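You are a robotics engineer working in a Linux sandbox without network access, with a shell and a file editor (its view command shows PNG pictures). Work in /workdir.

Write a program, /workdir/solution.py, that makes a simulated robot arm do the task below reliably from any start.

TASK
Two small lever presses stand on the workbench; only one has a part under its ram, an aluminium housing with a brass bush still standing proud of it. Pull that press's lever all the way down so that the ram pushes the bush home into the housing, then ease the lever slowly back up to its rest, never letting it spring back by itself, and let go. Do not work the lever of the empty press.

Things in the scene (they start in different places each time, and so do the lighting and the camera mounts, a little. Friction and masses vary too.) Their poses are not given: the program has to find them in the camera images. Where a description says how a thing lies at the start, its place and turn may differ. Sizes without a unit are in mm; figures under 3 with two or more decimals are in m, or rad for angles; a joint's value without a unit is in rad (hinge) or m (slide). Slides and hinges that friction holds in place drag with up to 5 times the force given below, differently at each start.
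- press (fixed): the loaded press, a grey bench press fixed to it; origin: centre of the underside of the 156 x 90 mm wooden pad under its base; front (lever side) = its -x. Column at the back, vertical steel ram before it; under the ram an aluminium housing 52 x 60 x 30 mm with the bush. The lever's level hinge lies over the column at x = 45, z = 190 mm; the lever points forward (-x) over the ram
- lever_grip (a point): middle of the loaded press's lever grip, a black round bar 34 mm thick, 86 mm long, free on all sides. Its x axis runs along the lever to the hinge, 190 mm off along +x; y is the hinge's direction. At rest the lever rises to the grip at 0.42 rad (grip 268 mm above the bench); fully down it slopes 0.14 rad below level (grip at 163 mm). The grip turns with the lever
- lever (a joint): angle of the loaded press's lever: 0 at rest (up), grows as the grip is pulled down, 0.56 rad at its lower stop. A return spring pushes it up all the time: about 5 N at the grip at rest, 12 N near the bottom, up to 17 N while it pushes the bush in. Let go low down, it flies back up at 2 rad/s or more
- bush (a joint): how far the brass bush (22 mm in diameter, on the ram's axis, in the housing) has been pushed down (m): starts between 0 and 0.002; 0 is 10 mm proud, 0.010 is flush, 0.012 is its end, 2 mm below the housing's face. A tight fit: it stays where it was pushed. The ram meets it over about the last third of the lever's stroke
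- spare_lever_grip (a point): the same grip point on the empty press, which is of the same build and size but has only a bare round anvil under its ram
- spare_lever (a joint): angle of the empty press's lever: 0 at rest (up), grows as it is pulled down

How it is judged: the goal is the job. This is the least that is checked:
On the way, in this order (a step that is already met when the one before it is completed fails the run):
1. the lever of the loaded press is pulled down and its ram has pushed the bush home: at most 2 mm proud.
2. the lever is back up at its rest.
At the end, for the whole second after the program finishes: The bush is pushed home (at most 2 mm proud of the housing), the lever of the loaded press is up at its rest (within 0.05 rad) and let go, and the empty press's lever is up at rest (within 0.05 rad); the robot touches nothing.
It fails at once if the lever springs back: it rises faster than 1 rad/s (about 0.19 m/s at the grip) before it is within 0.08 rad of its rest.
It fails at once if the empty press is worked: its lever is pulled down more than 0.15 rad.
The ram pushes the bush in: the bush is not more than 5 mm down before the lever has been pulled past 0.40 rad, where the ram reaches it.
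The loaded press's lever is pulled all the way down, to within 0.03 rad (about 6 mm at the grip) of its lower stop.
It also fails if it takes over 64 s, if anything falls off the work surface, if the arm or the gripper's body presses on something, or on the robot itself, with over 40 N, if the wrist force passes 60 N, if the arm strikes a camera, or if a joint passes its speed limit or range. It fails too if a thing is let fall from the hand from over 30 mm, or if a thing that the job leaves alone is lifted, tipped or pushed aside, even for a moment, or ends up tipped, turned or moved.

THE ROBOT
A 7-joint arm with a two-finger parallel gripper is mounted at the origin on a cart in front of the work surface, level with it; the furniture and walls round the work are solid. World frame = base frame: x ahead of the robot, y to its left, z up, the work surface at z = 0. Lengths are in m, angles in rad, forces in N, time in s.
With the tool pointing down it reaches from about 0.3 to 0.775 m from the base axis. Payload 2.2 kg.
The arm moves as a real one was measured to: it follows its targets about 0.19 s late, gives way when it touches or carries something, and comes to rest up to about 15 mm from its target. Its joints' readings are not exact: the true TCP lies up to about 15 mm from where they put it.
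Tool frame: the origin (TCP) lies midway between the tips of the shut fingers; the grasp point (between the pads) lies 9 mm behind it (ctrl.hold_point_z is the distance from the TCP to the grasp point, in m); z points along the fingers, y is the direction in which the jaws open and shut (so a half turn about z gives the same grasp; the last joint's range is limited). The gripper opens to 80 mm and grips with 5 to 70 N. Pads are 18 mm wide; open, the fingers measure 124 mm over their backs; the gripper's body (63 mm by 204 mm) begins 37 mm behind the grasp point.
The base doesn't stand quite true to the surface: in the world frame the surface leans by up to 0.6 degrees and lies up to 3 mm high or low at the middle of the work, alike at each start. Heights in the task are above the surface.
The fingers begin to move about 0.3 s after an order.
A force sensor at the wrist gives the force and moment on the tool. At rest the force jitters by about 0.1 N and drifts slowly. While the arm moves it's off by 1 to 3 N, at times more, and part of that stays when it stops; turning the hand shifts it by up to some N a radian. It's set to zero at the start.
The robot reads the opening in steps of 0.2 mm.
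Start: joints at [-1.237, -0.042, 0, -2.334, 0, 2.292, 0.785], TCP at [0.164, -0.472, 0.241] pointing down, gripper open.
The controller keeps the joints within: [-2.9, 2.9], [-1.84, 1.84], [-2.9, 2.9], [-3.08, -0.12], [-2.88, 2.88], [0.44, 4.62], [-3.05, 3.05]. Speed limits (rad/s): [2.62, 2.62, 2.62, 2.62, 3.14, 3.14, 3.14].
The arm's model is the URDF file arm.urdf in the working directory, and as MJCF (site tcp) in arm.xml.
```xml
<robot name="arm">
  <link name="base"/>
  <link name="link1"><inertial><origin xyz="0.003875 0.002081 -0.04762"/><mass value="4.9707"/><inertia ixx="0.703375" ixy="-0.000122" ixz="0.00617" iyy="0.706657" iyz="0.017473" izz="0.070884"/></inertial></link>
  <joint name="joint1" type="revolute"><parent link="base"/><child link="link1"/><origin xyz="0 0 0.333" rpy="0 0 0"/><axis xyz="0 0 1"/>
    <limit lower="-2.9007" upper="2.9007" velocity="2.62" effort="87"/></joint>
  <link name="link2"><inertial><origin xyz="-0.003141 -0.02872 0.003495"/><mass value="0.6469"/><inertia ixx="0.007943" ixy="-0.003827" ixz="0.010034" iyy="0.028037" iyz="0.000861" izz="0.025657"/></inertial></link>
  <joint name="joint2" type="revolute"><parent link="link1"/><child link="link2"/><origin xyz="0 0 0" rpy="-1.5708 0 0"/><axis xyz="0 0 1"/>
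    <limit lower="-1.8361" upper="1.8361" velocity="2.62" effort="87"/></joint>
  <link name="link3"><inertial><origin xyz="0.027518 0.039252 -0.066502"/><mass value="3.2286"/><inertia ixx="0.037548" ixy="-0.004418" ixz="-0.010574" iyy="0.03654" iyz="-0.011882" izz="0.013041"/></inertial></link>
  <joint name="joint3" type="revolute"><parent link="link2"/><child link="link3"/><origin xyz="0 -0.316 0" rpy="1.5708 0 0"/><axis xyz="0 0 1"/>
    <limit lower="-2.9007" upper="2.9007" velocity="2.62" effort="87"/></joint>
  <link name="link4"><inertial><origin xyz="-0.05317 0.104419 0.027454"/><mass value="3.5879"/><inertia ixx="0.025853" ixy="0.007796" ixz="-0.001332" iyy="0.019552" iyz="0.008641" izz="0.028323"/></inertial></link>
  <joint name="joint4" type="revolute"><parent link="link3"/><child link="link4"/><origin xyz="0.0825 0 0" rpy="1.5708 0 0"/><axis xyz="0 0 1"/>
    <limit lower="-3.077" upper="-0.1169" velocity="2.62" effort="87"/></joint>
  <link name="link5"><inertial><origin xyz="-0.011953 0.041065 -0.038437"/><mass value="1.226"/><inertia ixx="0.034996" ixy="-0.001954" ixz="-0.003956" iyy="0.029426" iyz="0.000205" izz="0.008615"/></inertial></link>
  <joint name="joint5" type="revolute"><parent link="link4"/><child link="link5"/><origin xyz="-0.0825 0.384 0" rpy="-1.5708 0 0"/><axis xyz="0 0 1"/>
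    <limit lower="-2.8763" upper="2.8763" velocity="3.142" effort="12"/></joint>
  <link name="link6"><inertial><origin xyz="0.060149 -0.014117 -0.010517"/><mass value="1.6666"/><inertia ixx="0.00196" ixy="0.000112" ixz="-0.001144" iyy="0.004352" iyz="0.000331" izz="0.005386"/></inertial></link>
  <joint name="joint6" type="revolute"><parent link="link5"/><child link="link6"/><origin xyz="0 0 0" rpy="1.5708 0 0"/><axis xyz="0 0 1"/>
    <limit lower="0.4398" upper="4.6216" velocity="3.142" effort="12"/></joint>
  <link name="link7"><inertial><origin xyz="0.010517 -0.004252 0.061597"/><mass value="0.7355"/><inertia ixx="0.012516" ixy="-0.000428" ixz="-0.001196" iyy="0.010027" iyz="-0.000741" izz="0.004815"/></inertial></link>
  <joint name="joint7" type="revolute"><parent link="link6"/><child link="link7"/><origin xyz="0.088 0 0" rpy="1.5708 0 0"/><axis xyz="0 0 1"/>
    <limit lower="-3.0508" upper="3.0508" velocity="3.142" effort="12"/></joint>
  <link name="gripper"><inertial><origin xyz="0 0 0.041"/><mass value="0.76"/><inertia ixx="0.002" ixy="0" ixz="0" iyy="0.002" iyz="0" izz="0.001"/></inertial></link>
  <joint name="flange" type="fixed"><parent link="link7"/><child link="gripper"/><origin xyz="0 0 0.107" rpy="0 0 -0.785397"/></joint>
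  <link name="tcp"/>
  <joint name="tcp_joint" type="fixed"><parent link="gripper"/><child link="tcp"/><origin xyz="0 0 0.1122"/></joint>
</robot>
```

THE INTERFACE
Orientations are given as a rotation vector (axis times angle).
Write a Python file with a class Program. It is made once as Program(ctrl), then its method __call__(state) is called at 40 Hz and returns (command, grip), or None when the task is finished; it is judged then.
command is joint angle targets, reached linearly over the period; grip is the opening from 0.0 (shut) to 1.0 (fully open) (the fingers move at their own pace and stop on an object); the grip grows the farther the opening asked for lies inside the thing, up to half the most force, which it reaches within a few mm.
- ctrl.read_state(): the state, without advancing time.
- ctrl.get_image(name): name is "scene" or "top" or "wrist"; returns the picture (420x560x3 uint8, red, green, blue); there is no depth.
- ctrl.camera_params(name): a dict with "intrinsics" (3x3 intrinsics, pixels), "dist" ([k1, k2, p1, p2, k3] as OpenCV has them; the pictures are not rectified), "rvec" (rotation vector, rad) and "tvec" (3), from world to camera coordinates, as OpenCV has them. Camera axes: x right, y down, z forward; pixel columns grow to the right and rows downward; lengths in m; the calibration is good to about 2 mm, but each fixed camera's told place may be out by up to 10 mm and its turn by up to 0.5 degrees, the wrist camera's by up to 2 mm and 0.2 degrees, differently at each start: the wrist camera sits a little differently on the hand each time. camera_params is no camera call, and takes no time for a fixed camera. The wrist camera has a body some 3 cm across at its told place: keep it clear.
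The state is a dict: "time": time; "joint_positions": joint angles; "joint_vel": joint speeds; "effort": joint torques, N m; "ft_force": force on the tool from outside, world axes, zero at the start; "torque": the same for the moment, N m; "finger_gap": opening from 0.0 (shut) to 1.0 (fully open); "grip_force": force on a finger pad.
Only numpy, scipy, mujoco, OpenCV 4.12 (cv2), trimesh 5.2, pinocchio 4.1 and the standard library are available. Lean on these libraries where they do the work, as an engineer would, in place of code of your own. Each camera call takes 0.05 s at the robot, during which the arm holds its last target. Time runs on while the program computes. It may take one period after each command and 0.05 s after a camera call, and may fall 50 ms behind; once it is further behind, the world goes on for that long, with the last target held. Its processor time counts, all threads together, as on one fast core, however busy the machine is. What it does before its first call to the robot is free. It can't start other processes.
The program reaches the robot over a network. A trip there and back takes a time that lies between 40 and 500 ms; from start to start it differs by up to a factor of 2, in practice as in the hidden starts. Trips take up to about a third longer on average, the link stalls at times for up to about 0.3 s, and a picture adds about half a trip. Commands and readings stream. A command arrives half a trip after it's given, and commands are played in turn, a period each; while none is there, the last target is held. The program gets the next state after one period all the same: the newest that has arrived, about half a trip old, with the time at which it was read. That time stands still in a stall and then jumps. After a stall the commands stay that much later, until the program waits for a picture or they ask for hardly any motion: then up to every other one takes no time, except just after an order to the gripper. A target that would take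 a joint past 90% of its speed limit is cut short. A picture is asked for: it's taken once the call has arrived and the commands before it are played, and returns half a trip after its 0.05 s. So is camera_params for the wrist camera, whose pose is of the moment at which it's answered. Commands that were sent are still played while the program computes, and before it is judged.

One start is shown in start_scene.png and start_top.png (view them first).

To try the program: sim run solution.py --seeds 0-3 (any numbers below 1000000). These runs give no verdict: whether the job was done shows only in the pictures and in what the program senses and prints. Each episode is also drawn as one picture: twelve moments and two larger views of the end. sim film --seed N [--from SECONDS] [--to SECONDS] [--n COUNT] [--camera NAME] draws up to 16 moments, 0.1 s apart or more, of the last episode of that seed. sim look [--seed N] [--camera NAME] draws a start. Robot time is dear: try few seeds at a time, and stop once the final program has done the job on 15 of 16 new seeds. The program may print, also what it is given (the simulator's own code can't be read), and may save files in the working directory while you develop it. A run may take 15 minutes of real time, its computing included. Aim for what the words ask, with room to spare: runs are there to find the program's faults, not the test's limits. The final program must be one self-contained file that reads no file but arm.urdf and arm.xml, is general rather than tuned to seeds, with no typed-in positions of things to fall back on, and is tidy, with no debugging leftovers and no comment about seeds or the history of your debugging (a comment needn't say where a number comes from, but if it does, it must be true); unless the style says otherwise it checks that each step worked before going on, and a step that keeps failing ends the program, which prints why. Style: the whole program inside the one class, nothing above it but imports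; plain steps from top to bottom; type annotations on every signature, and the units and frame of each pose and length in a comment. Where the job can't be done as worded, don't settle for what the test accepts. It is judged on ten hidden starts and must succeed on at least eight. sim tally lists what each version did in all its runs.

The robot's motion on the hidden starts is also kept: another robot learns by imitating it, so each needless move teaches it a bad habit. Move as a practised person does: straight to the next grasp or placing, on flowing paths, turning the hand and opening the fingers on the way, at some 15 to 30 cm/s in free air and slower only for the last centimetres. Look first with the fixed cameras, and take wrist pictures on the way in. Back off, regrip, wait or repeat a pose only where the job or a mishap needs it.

View /workdir/start_scene.png

View /workdir/start_top.png

```bash
cd /workdir; ls -la; cat arm.xml; sim --help; nproc
```

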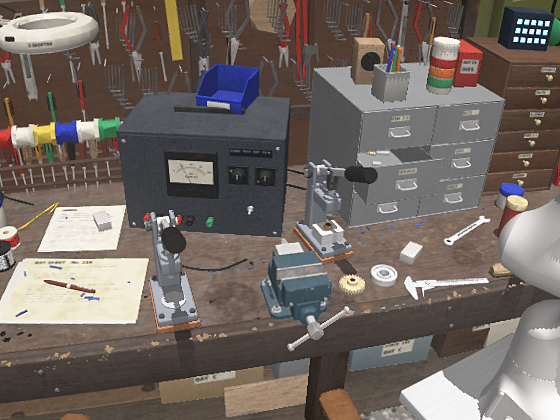

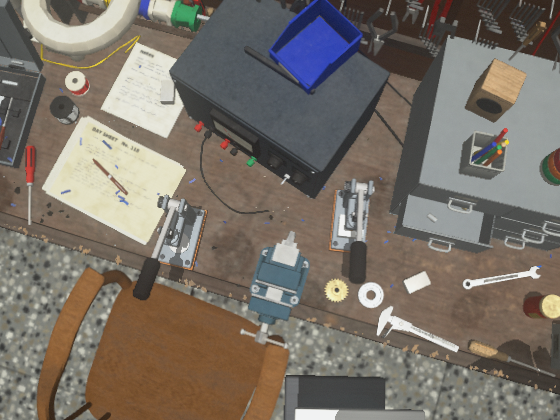

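```text
total 780
drwxr-xr-x  3 agent agent   4096 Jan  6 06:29 .
drwxr-xr-x 23 root  root    4096 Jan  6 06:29 ..
-rw-r--r--  1 agent agent   3568 Jan  1  1970 arm.urdf
-rw-r--r--  1 agent agent   2541 Jan  1  1970 arm.xml
drwxr-xr-x  2 agent agent   4096 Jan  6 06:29 pics
-rw-r--r--  1 agent agent 400468 Jan  1  1970 start_scene.png
-rw-r--r--  1 agent agent 374507 Jan  1  1970 start_top.png
<mujoco model="arm">
  <compiler angle="radian" eulerseq="XYZ"/>
  <worldbody>
    <body name="link1" pos="0 0 0.333" euler="0 0 0">
      <joint name="joint1" axis="0 0 1" range="-2.9007 2.9007" armature="0.187"/>
      <inertial pos="0.003875 0.002081 -0.04762" mass="4.9707" fullinertia="0.703375 0.706657 0.070884 -0.000122 0.00617 0.017473"/>
      <body name="link2" pos="0 0 0" euler="-1.5708 0 0">
        <joint name="joint2" axis="0 0 1" range="-1.8361 1.8361" armature="0.0886"/>
        <inertial pos="-0.003141 -0.02872 0.003495" mass="0.6469" fullinertia="0.007943 0.028037 0.025657 -0.003827 0.010034 0.000861"/>
        <body name="link3" pos="0 -0.316 0" euler="1.5708 0 0">
          <joint name="joint3" axis="0 0 1" range="-2.9007 2.9007" armature="0.0942"/>
          <inertial pos="0.027518 0.039252 -0.066502" mass="3.2286" fullinertia="0.037548 0.03654 0.013041 -0.004418 -0.010574 -0.011882"/>
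          <body name="link4" pos="0.0825 0 0" euler="1.5708 0 0">
            <joint name="joint4" axis="0 0 1" range="-3.077 -0.1169" armature="0.119"/>
            <inertial pos="-0.05317 0.104419 0.027454" mass="3.5879" fullinertia="0.025853 0.019552 0.028323 0.007796 -0.001332 0.008641"/>
            <body name="link5" pos="-0.0825 0.384 0" euler="-1.5708 0 0">
              <joint name="joint5" axis="0 0 1" range="-2.8763 2.8763" armature="0.0706"/>
              <inertial pos="-0.011953 0.041065 -0.038437" mass="1.226" fullinertia="0.034996 0.029426 0.008615 -0.001954 -0.003956 0.000205"/>
              <body name="link6" pos="0 0 0" euler="1.5708 0 0">
                <joint name="joint6" axis="0 0 1" range="0.4398 4.6216" armature="0.0382"/>
                <inertial pos="0.060149 -0.014117 -0.010517" mass="1.6666" fullinertia="0.00196 0.004352 0.005386 0.000112 -0.001144 0.000331"/>
                <body name="link7" pos="0.088 0 0" euler="1.5708 0 0">
                  <joint name="joint7" axis="0 0 1" range="-3.0508 3.0508" armature="0.0348"/>
                  <inertial pos="0.010517 -0.004252 0.061597" mass="0.7355" fullinertia="0.012516 0.010027 0.004815 -0.000428 -0.001196 -0.000741"/>
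                  <body name="gripper" pos="0 0 0.107" euler="0 0 -0.785397">
                    <inertial pos="0 0 0.041" mass="0.76" diaginertia="0.002 0.002 0.001"/>
                    <site name="tcp" pos="0 0 0.1122"/>
                  </body>
                </body>
              </body>
            </body>
          </body>
        </body>
      </body>
    </body>
  </worldbody>
</mujoco>usage: sim [-h] {run,look,film,tally} ...

positional arguments:
  {run,look,film,tally}

options:
  -h, --help            show this help message and exit
4
```

```bash
cd /workdir; for c in run look film tally; do sim $c --help; done; ls pics; python -c "
import cv2
for n in ['scene','top']:
    i=cv2.imread(f'start_{n}.png'); cv2.imwrite(f'/tmp/{n}.png',cv2.resize(i,None,fx=3,fy=3,interpolation=cv2.INTER_CUBIC))
"
```

View /tmp/scene.png

View /tmp/top.png

```text
usage: sim run [-h] [--seeds SEEDS] [--film] program

positional arguments:
  program

options:
  -h, --help     show this help message and exit
  --seeds SEEDS
  --film
usage: sim look [-h] [--seed SEED] [--camera CAMERA]

options:
  -h, --help       show this help message and exit
  --seed SEED
  --camera CAMERA
usage: sim film [-h] [--seed SEED] [--from START] [--to STOP] [--n N]
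                [--camera CAMERA]

options:
  -h, --help       show this help message and exit
  --seed SEED
  --from START
  --to STOP
  --n N
  --camera CAMERA
usage: sim tally [-h] [program]

positional arguments:
  program

options:
  -h, --help  show this help message and exit
```

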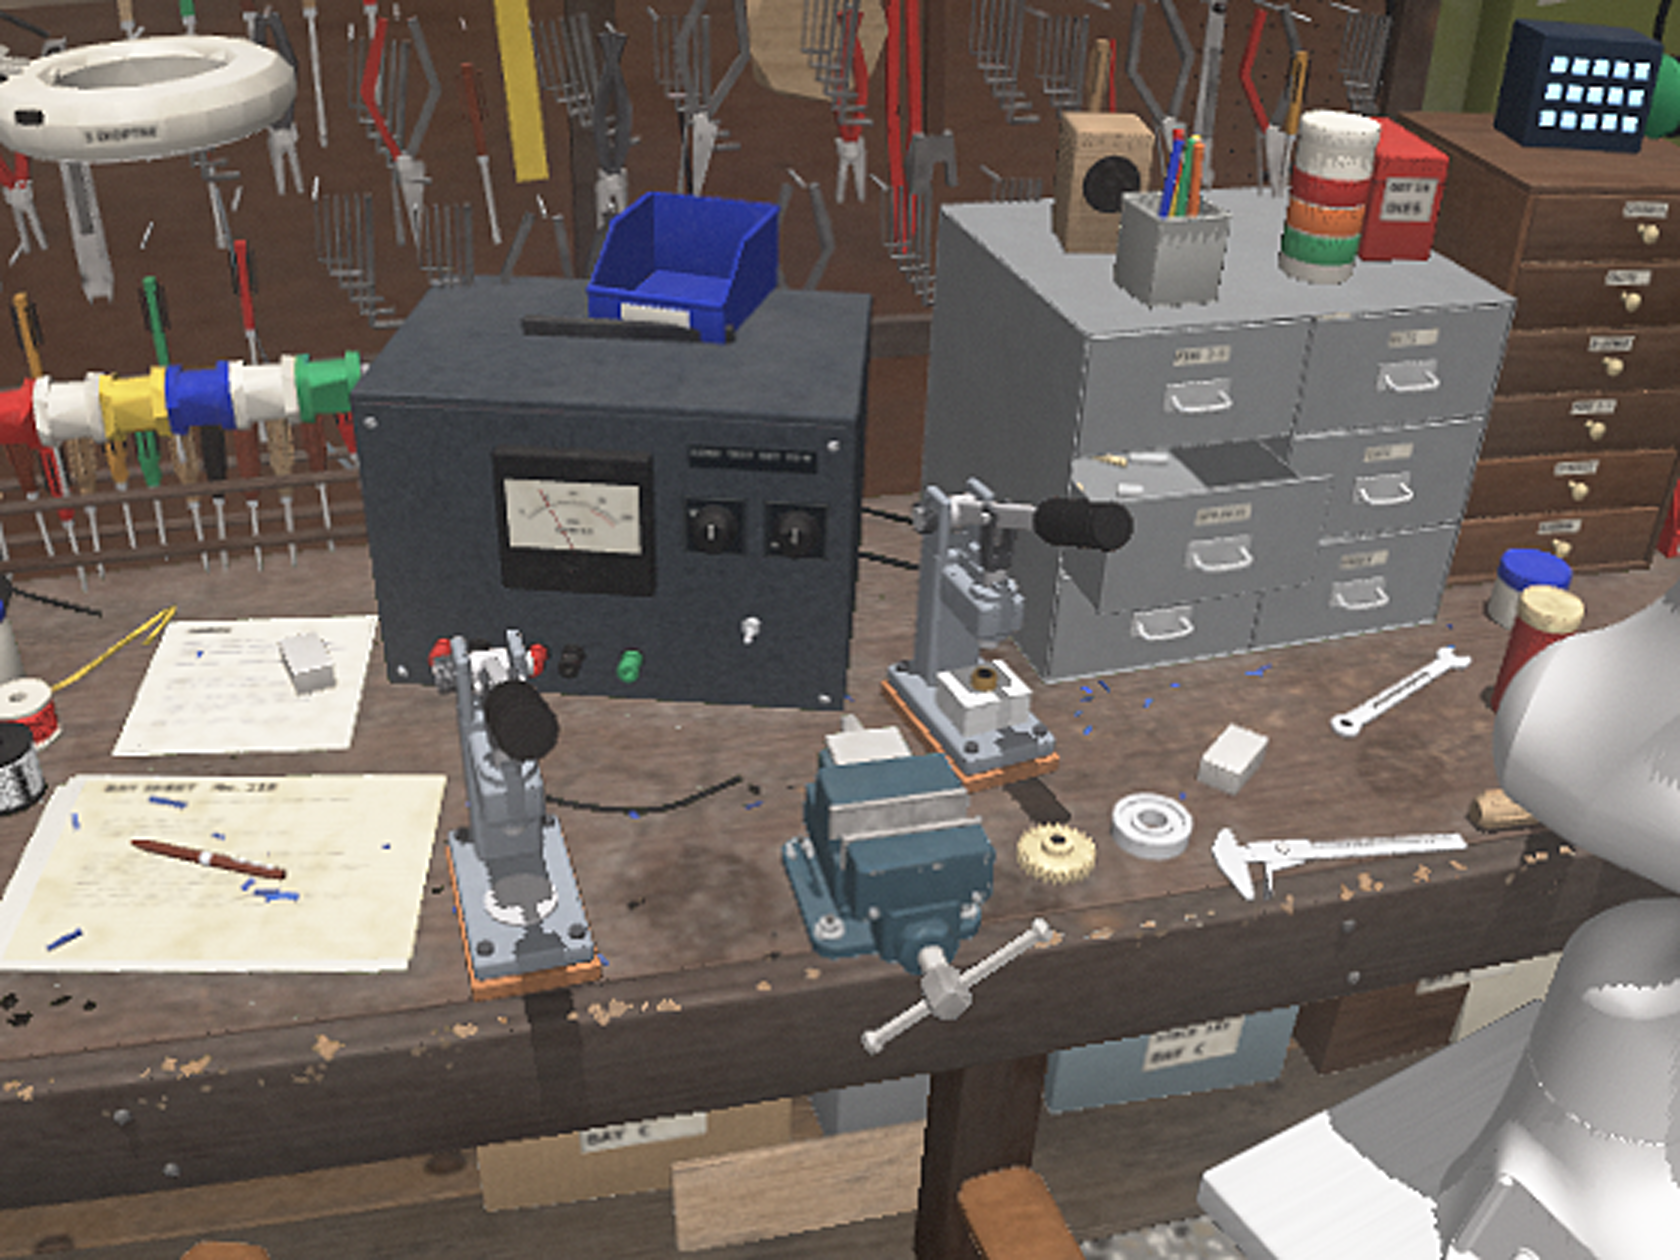

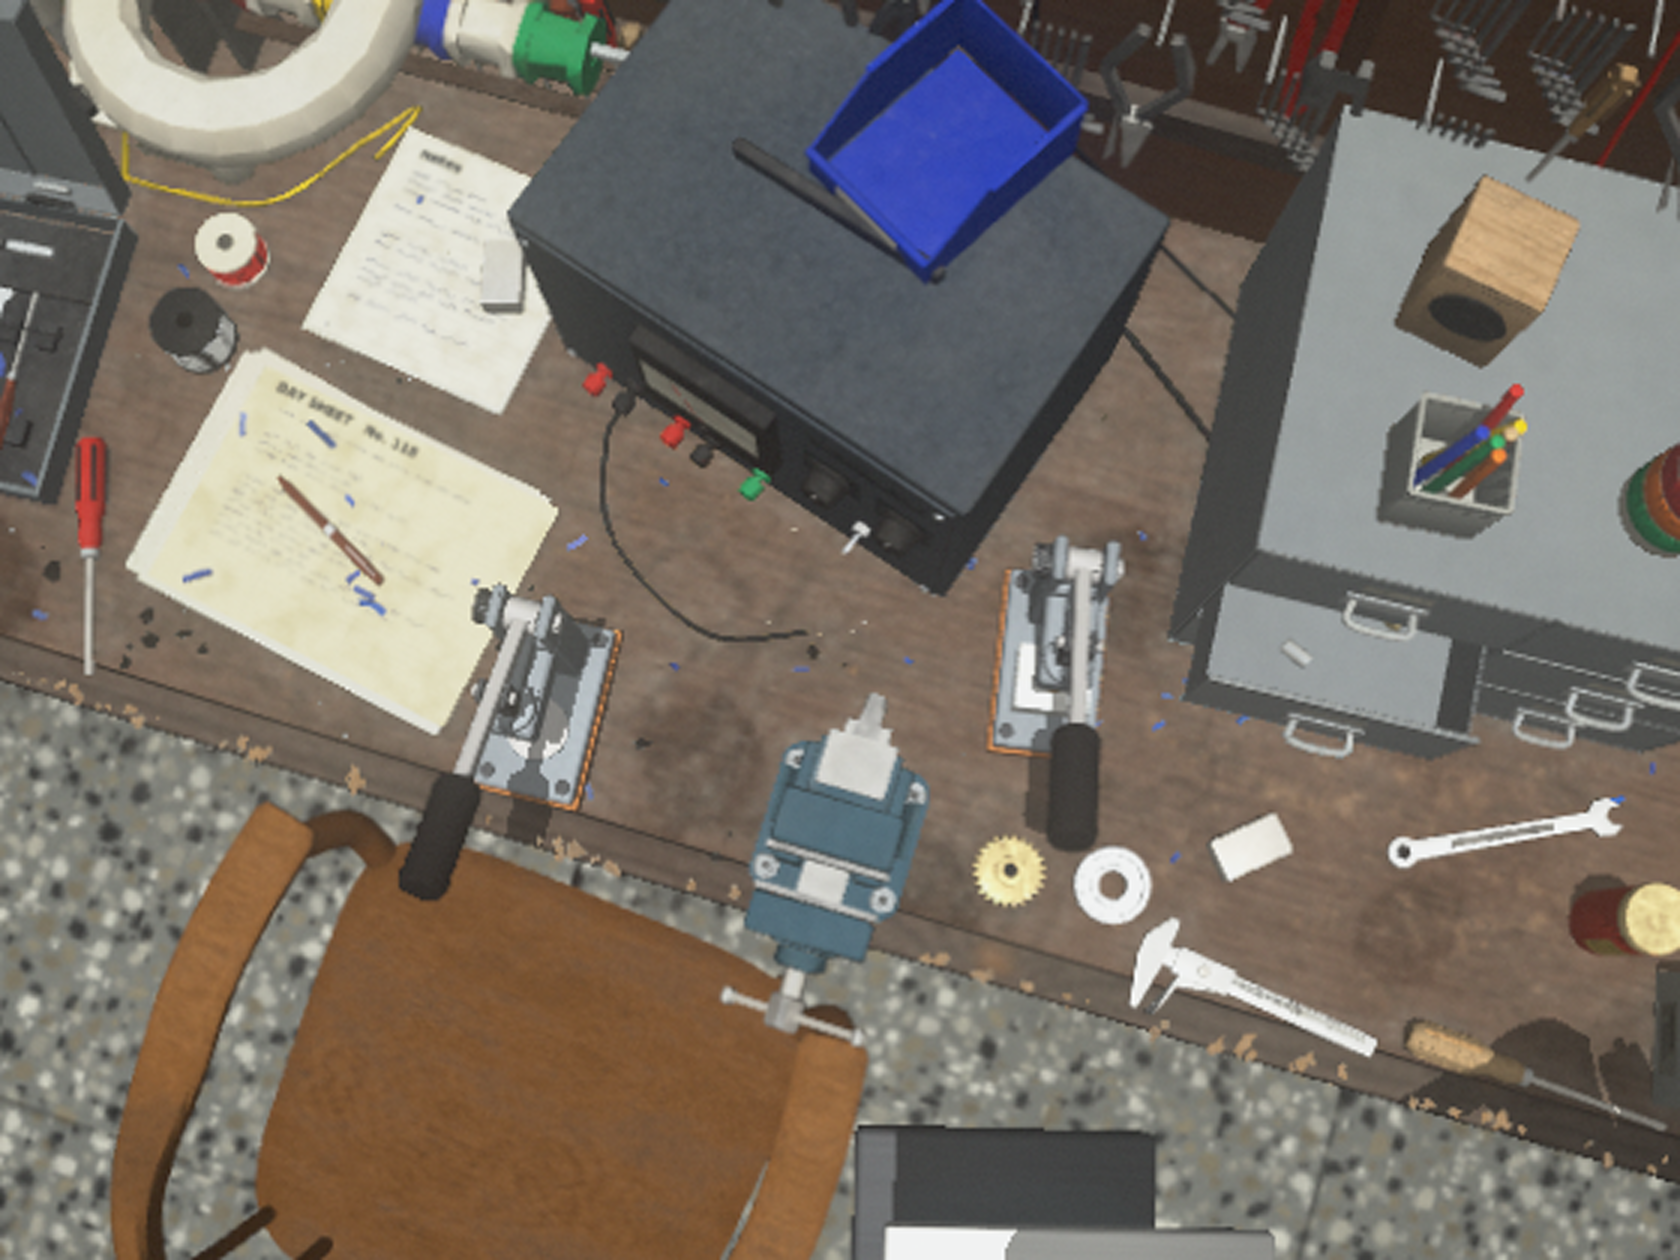

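```bash
cd /workdir; mkdir -p data; cat > capture.py <<'E'
import pickle, time, numpy as np, glob
class Program:
    def __init__(self, ctrl):
        self.ctrl=ctrl
    def __call__(self, s):
        c=self.ctrl; d={'state':s}
        for n in ['scene','top','wrist']:
            d[n]=(c.get_image(n), c.camera_params(n)); print(n,c.read_state()['time'],d[n][1])
        print(s, c.hold_point_z, [a for a in dir(c) if a[0]!='_'])
        pickle.dump(d,open(f'/workdir/data/cap_{time.time():.0f}_{abs(hash(d["top"][0].tobytes()))%1000}.pkl','wb'))
        return None
E
time sim run capture.py --seeds 0-1; ls data pics; time sim look --seed 2; sim look --seed 2 --camera top; sim look --seed 2 --camera x
```

```text
seed 0: ran (2.73 s)
  peaks (forces smoothed over 0.04 s; joint_speed as a share of its limit): {'wrist_N': 0.05, 'joint_speed': 0.0}
  printed:
    scene 0.2667 {'intrinsics': array([[541.75339884,   0.        , 269.98773881],
           [  0.        , 541.75339884, 212.4760727 ],
           [  0.        ,   0.        ,   1.        ]]), 'dist': array([-0.14717447,  0.        ,  0.        ,  0.        ,  0.        ]), 'rvec': array([ 1.16441413, -2.10575378,  1.12685501]), 'tvec': array([0.44348348, 0.33229316, 0.95506497])}
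    top 0.6917 {'intrinsics': array([[590.45542636,   0.        , 275.19443601],
           [  0.        , 590.45542636, 228.41917066],
           [  0.        ,   0.        ,   1.        ]]), 'dist': array([-0.10610348,  0.        ,  0.        ,  0.        ,  0.        ]), 'rvec': array([ 2.14963173, -2.14873993,  0.16691165]), 'tvec': array([0.215554  , 0.60052425, 1.40041074])}
    wrist 1.3083 {'intrinsics': array([[458.32665121,   0.        , 278.37986966],
           [  0.        , 458.32665121, 213.46763232],
           [  0.        ,   0.        ,   1.        ]]), 'dist': array([0.03582184, 0.        , 0.        , 0.        , 0.        ]), 'rvec': array([-0.50658816,  3.00600044,  0.4974513 ]), 'tvec': array([0.00639669, 0.43046007, 0.49618842])}
    {'time': 0.0, 'joint_positions': array([-1.23710861e+00, -4.02674501e-02,  1.16494942e-04, -2.33652661e+00,
           -3.70870390e-08,  2.29224702e+00,  7.85416090e-01]), 'joint_vel': array([-0.00251439, -0.00082166, -0.00228261,  0.00051364,  0.00113496,
            0.00394952,  0.00047319]), 'effort': array([  0.11516983, -27.28339087,   0.07908282,  21.07226949,
             0.46258654,   2.38452582,   0.10312728]), 'ft_force': array([0., 0., 0.]), 'torque': array([-0.00170759, -0.00110453, -0.00256848]), 'grip_force': 0.0, 'finger_gap': 0.9999503105590062} 0.0088 ['PlanningError', 'camera_params', 'get_image', 'hold_point_z', 'read_state']
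seed 1: ran (2.32 s)
  peaks (forces smoothed over 0.04 s; joint_speed as a share of its limit): {'wrist_N': 0.05, 'joint_speed': 0.0}
  printed:
    scene 0.2083 {'intrinsics': array([[541.75339884,   0.        , 269.98773881],
           [  0.        , 541.75339884, 212.4760727 ],
           [  0.        ,   0.        ,   1.        ]]), 'dist': array([-0.14717447,  0.        ,  0.        ,  0.        ,  0.        ]), 'rvec': array([ 1.21381385, -2.0704972 ,  1.12903804]), 'tvec': array([0.47865867, 0.35590533, 0.93705813])}
    top 0.4917 {'intrinsics': array([[590.45542636,   0.        , 275.19443601],
           [  0.        , 590.45542636, 228.41917066],
           [  0.        ,   0.        ,   1.        ]]), 'dist': array([-0.10610348,  0.        ,  0.        ,  0.        ,  0.        ]), 'rvec': array([ 2.14253447, -2.18255806,  0.14285668]), 'tvec': array([0.21374908, 0.55643968, 1.40802115])}
    wrist 0.9333 {'intrinsics': array([[458.32665121,   0.        , 278.37986966],
           [  0.        , 458.32665121, 213.46763232],
           [  0.        ,   0.        ,   1.        ]]), 'dist': array([0.03582184, 0.        , 0.        , 0.        , 0.        ]), 'rvec': array([-0.5065882 ,  3.0060004 ,  0.49745145]), 'tvec': array([0.00639709, 0.43045994, 0.49618894])}
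    {'time': 0.0, 'joint_positions': array([-1.23709819e+00, -4.02578998e-02,  1.01961872e-04, -2.33653699e+00,
            2.90672945e-06,  2.29227458e+00,  7.85395492e-01]), 'joint_vel': array([-2.15714734e-03,  8.56182642e-05,  2.37836041e-03,  2.62708934e-03,
            1.44161933e-03,  2.09513045e-03,  1.17309873e-03]), 'effort': array([  0.11572535, -27.27925732,   0.08106997,  21.07719003,
             0.46626866,   2.38611339,   0.10306256]), 'ft_force': array([0., 0., 0.]), 'torque': array([ 0.0025346 , -0.00579906,  0.00171571]), 'grip_force': 0.0, 'finger_gap': 0.9999503105590062} 0.0088 ['PlanningError', 'camera_params', 'get_image', 'hold_point_z', 'read_state']
2 run
data:
cap_1799217015_392.pkl
cap_1799217015_95.pkl

pics:
picture: /workdir/pics/look_1.png
picture: /workdir/pics/look_2.png

real	0m5.356s
user	0m0.026s
sys	0m0.000s

real	0m2.135s
user	0m0.022s
sys	0m0.005s
refused: cameras: scene, top, wrist
```

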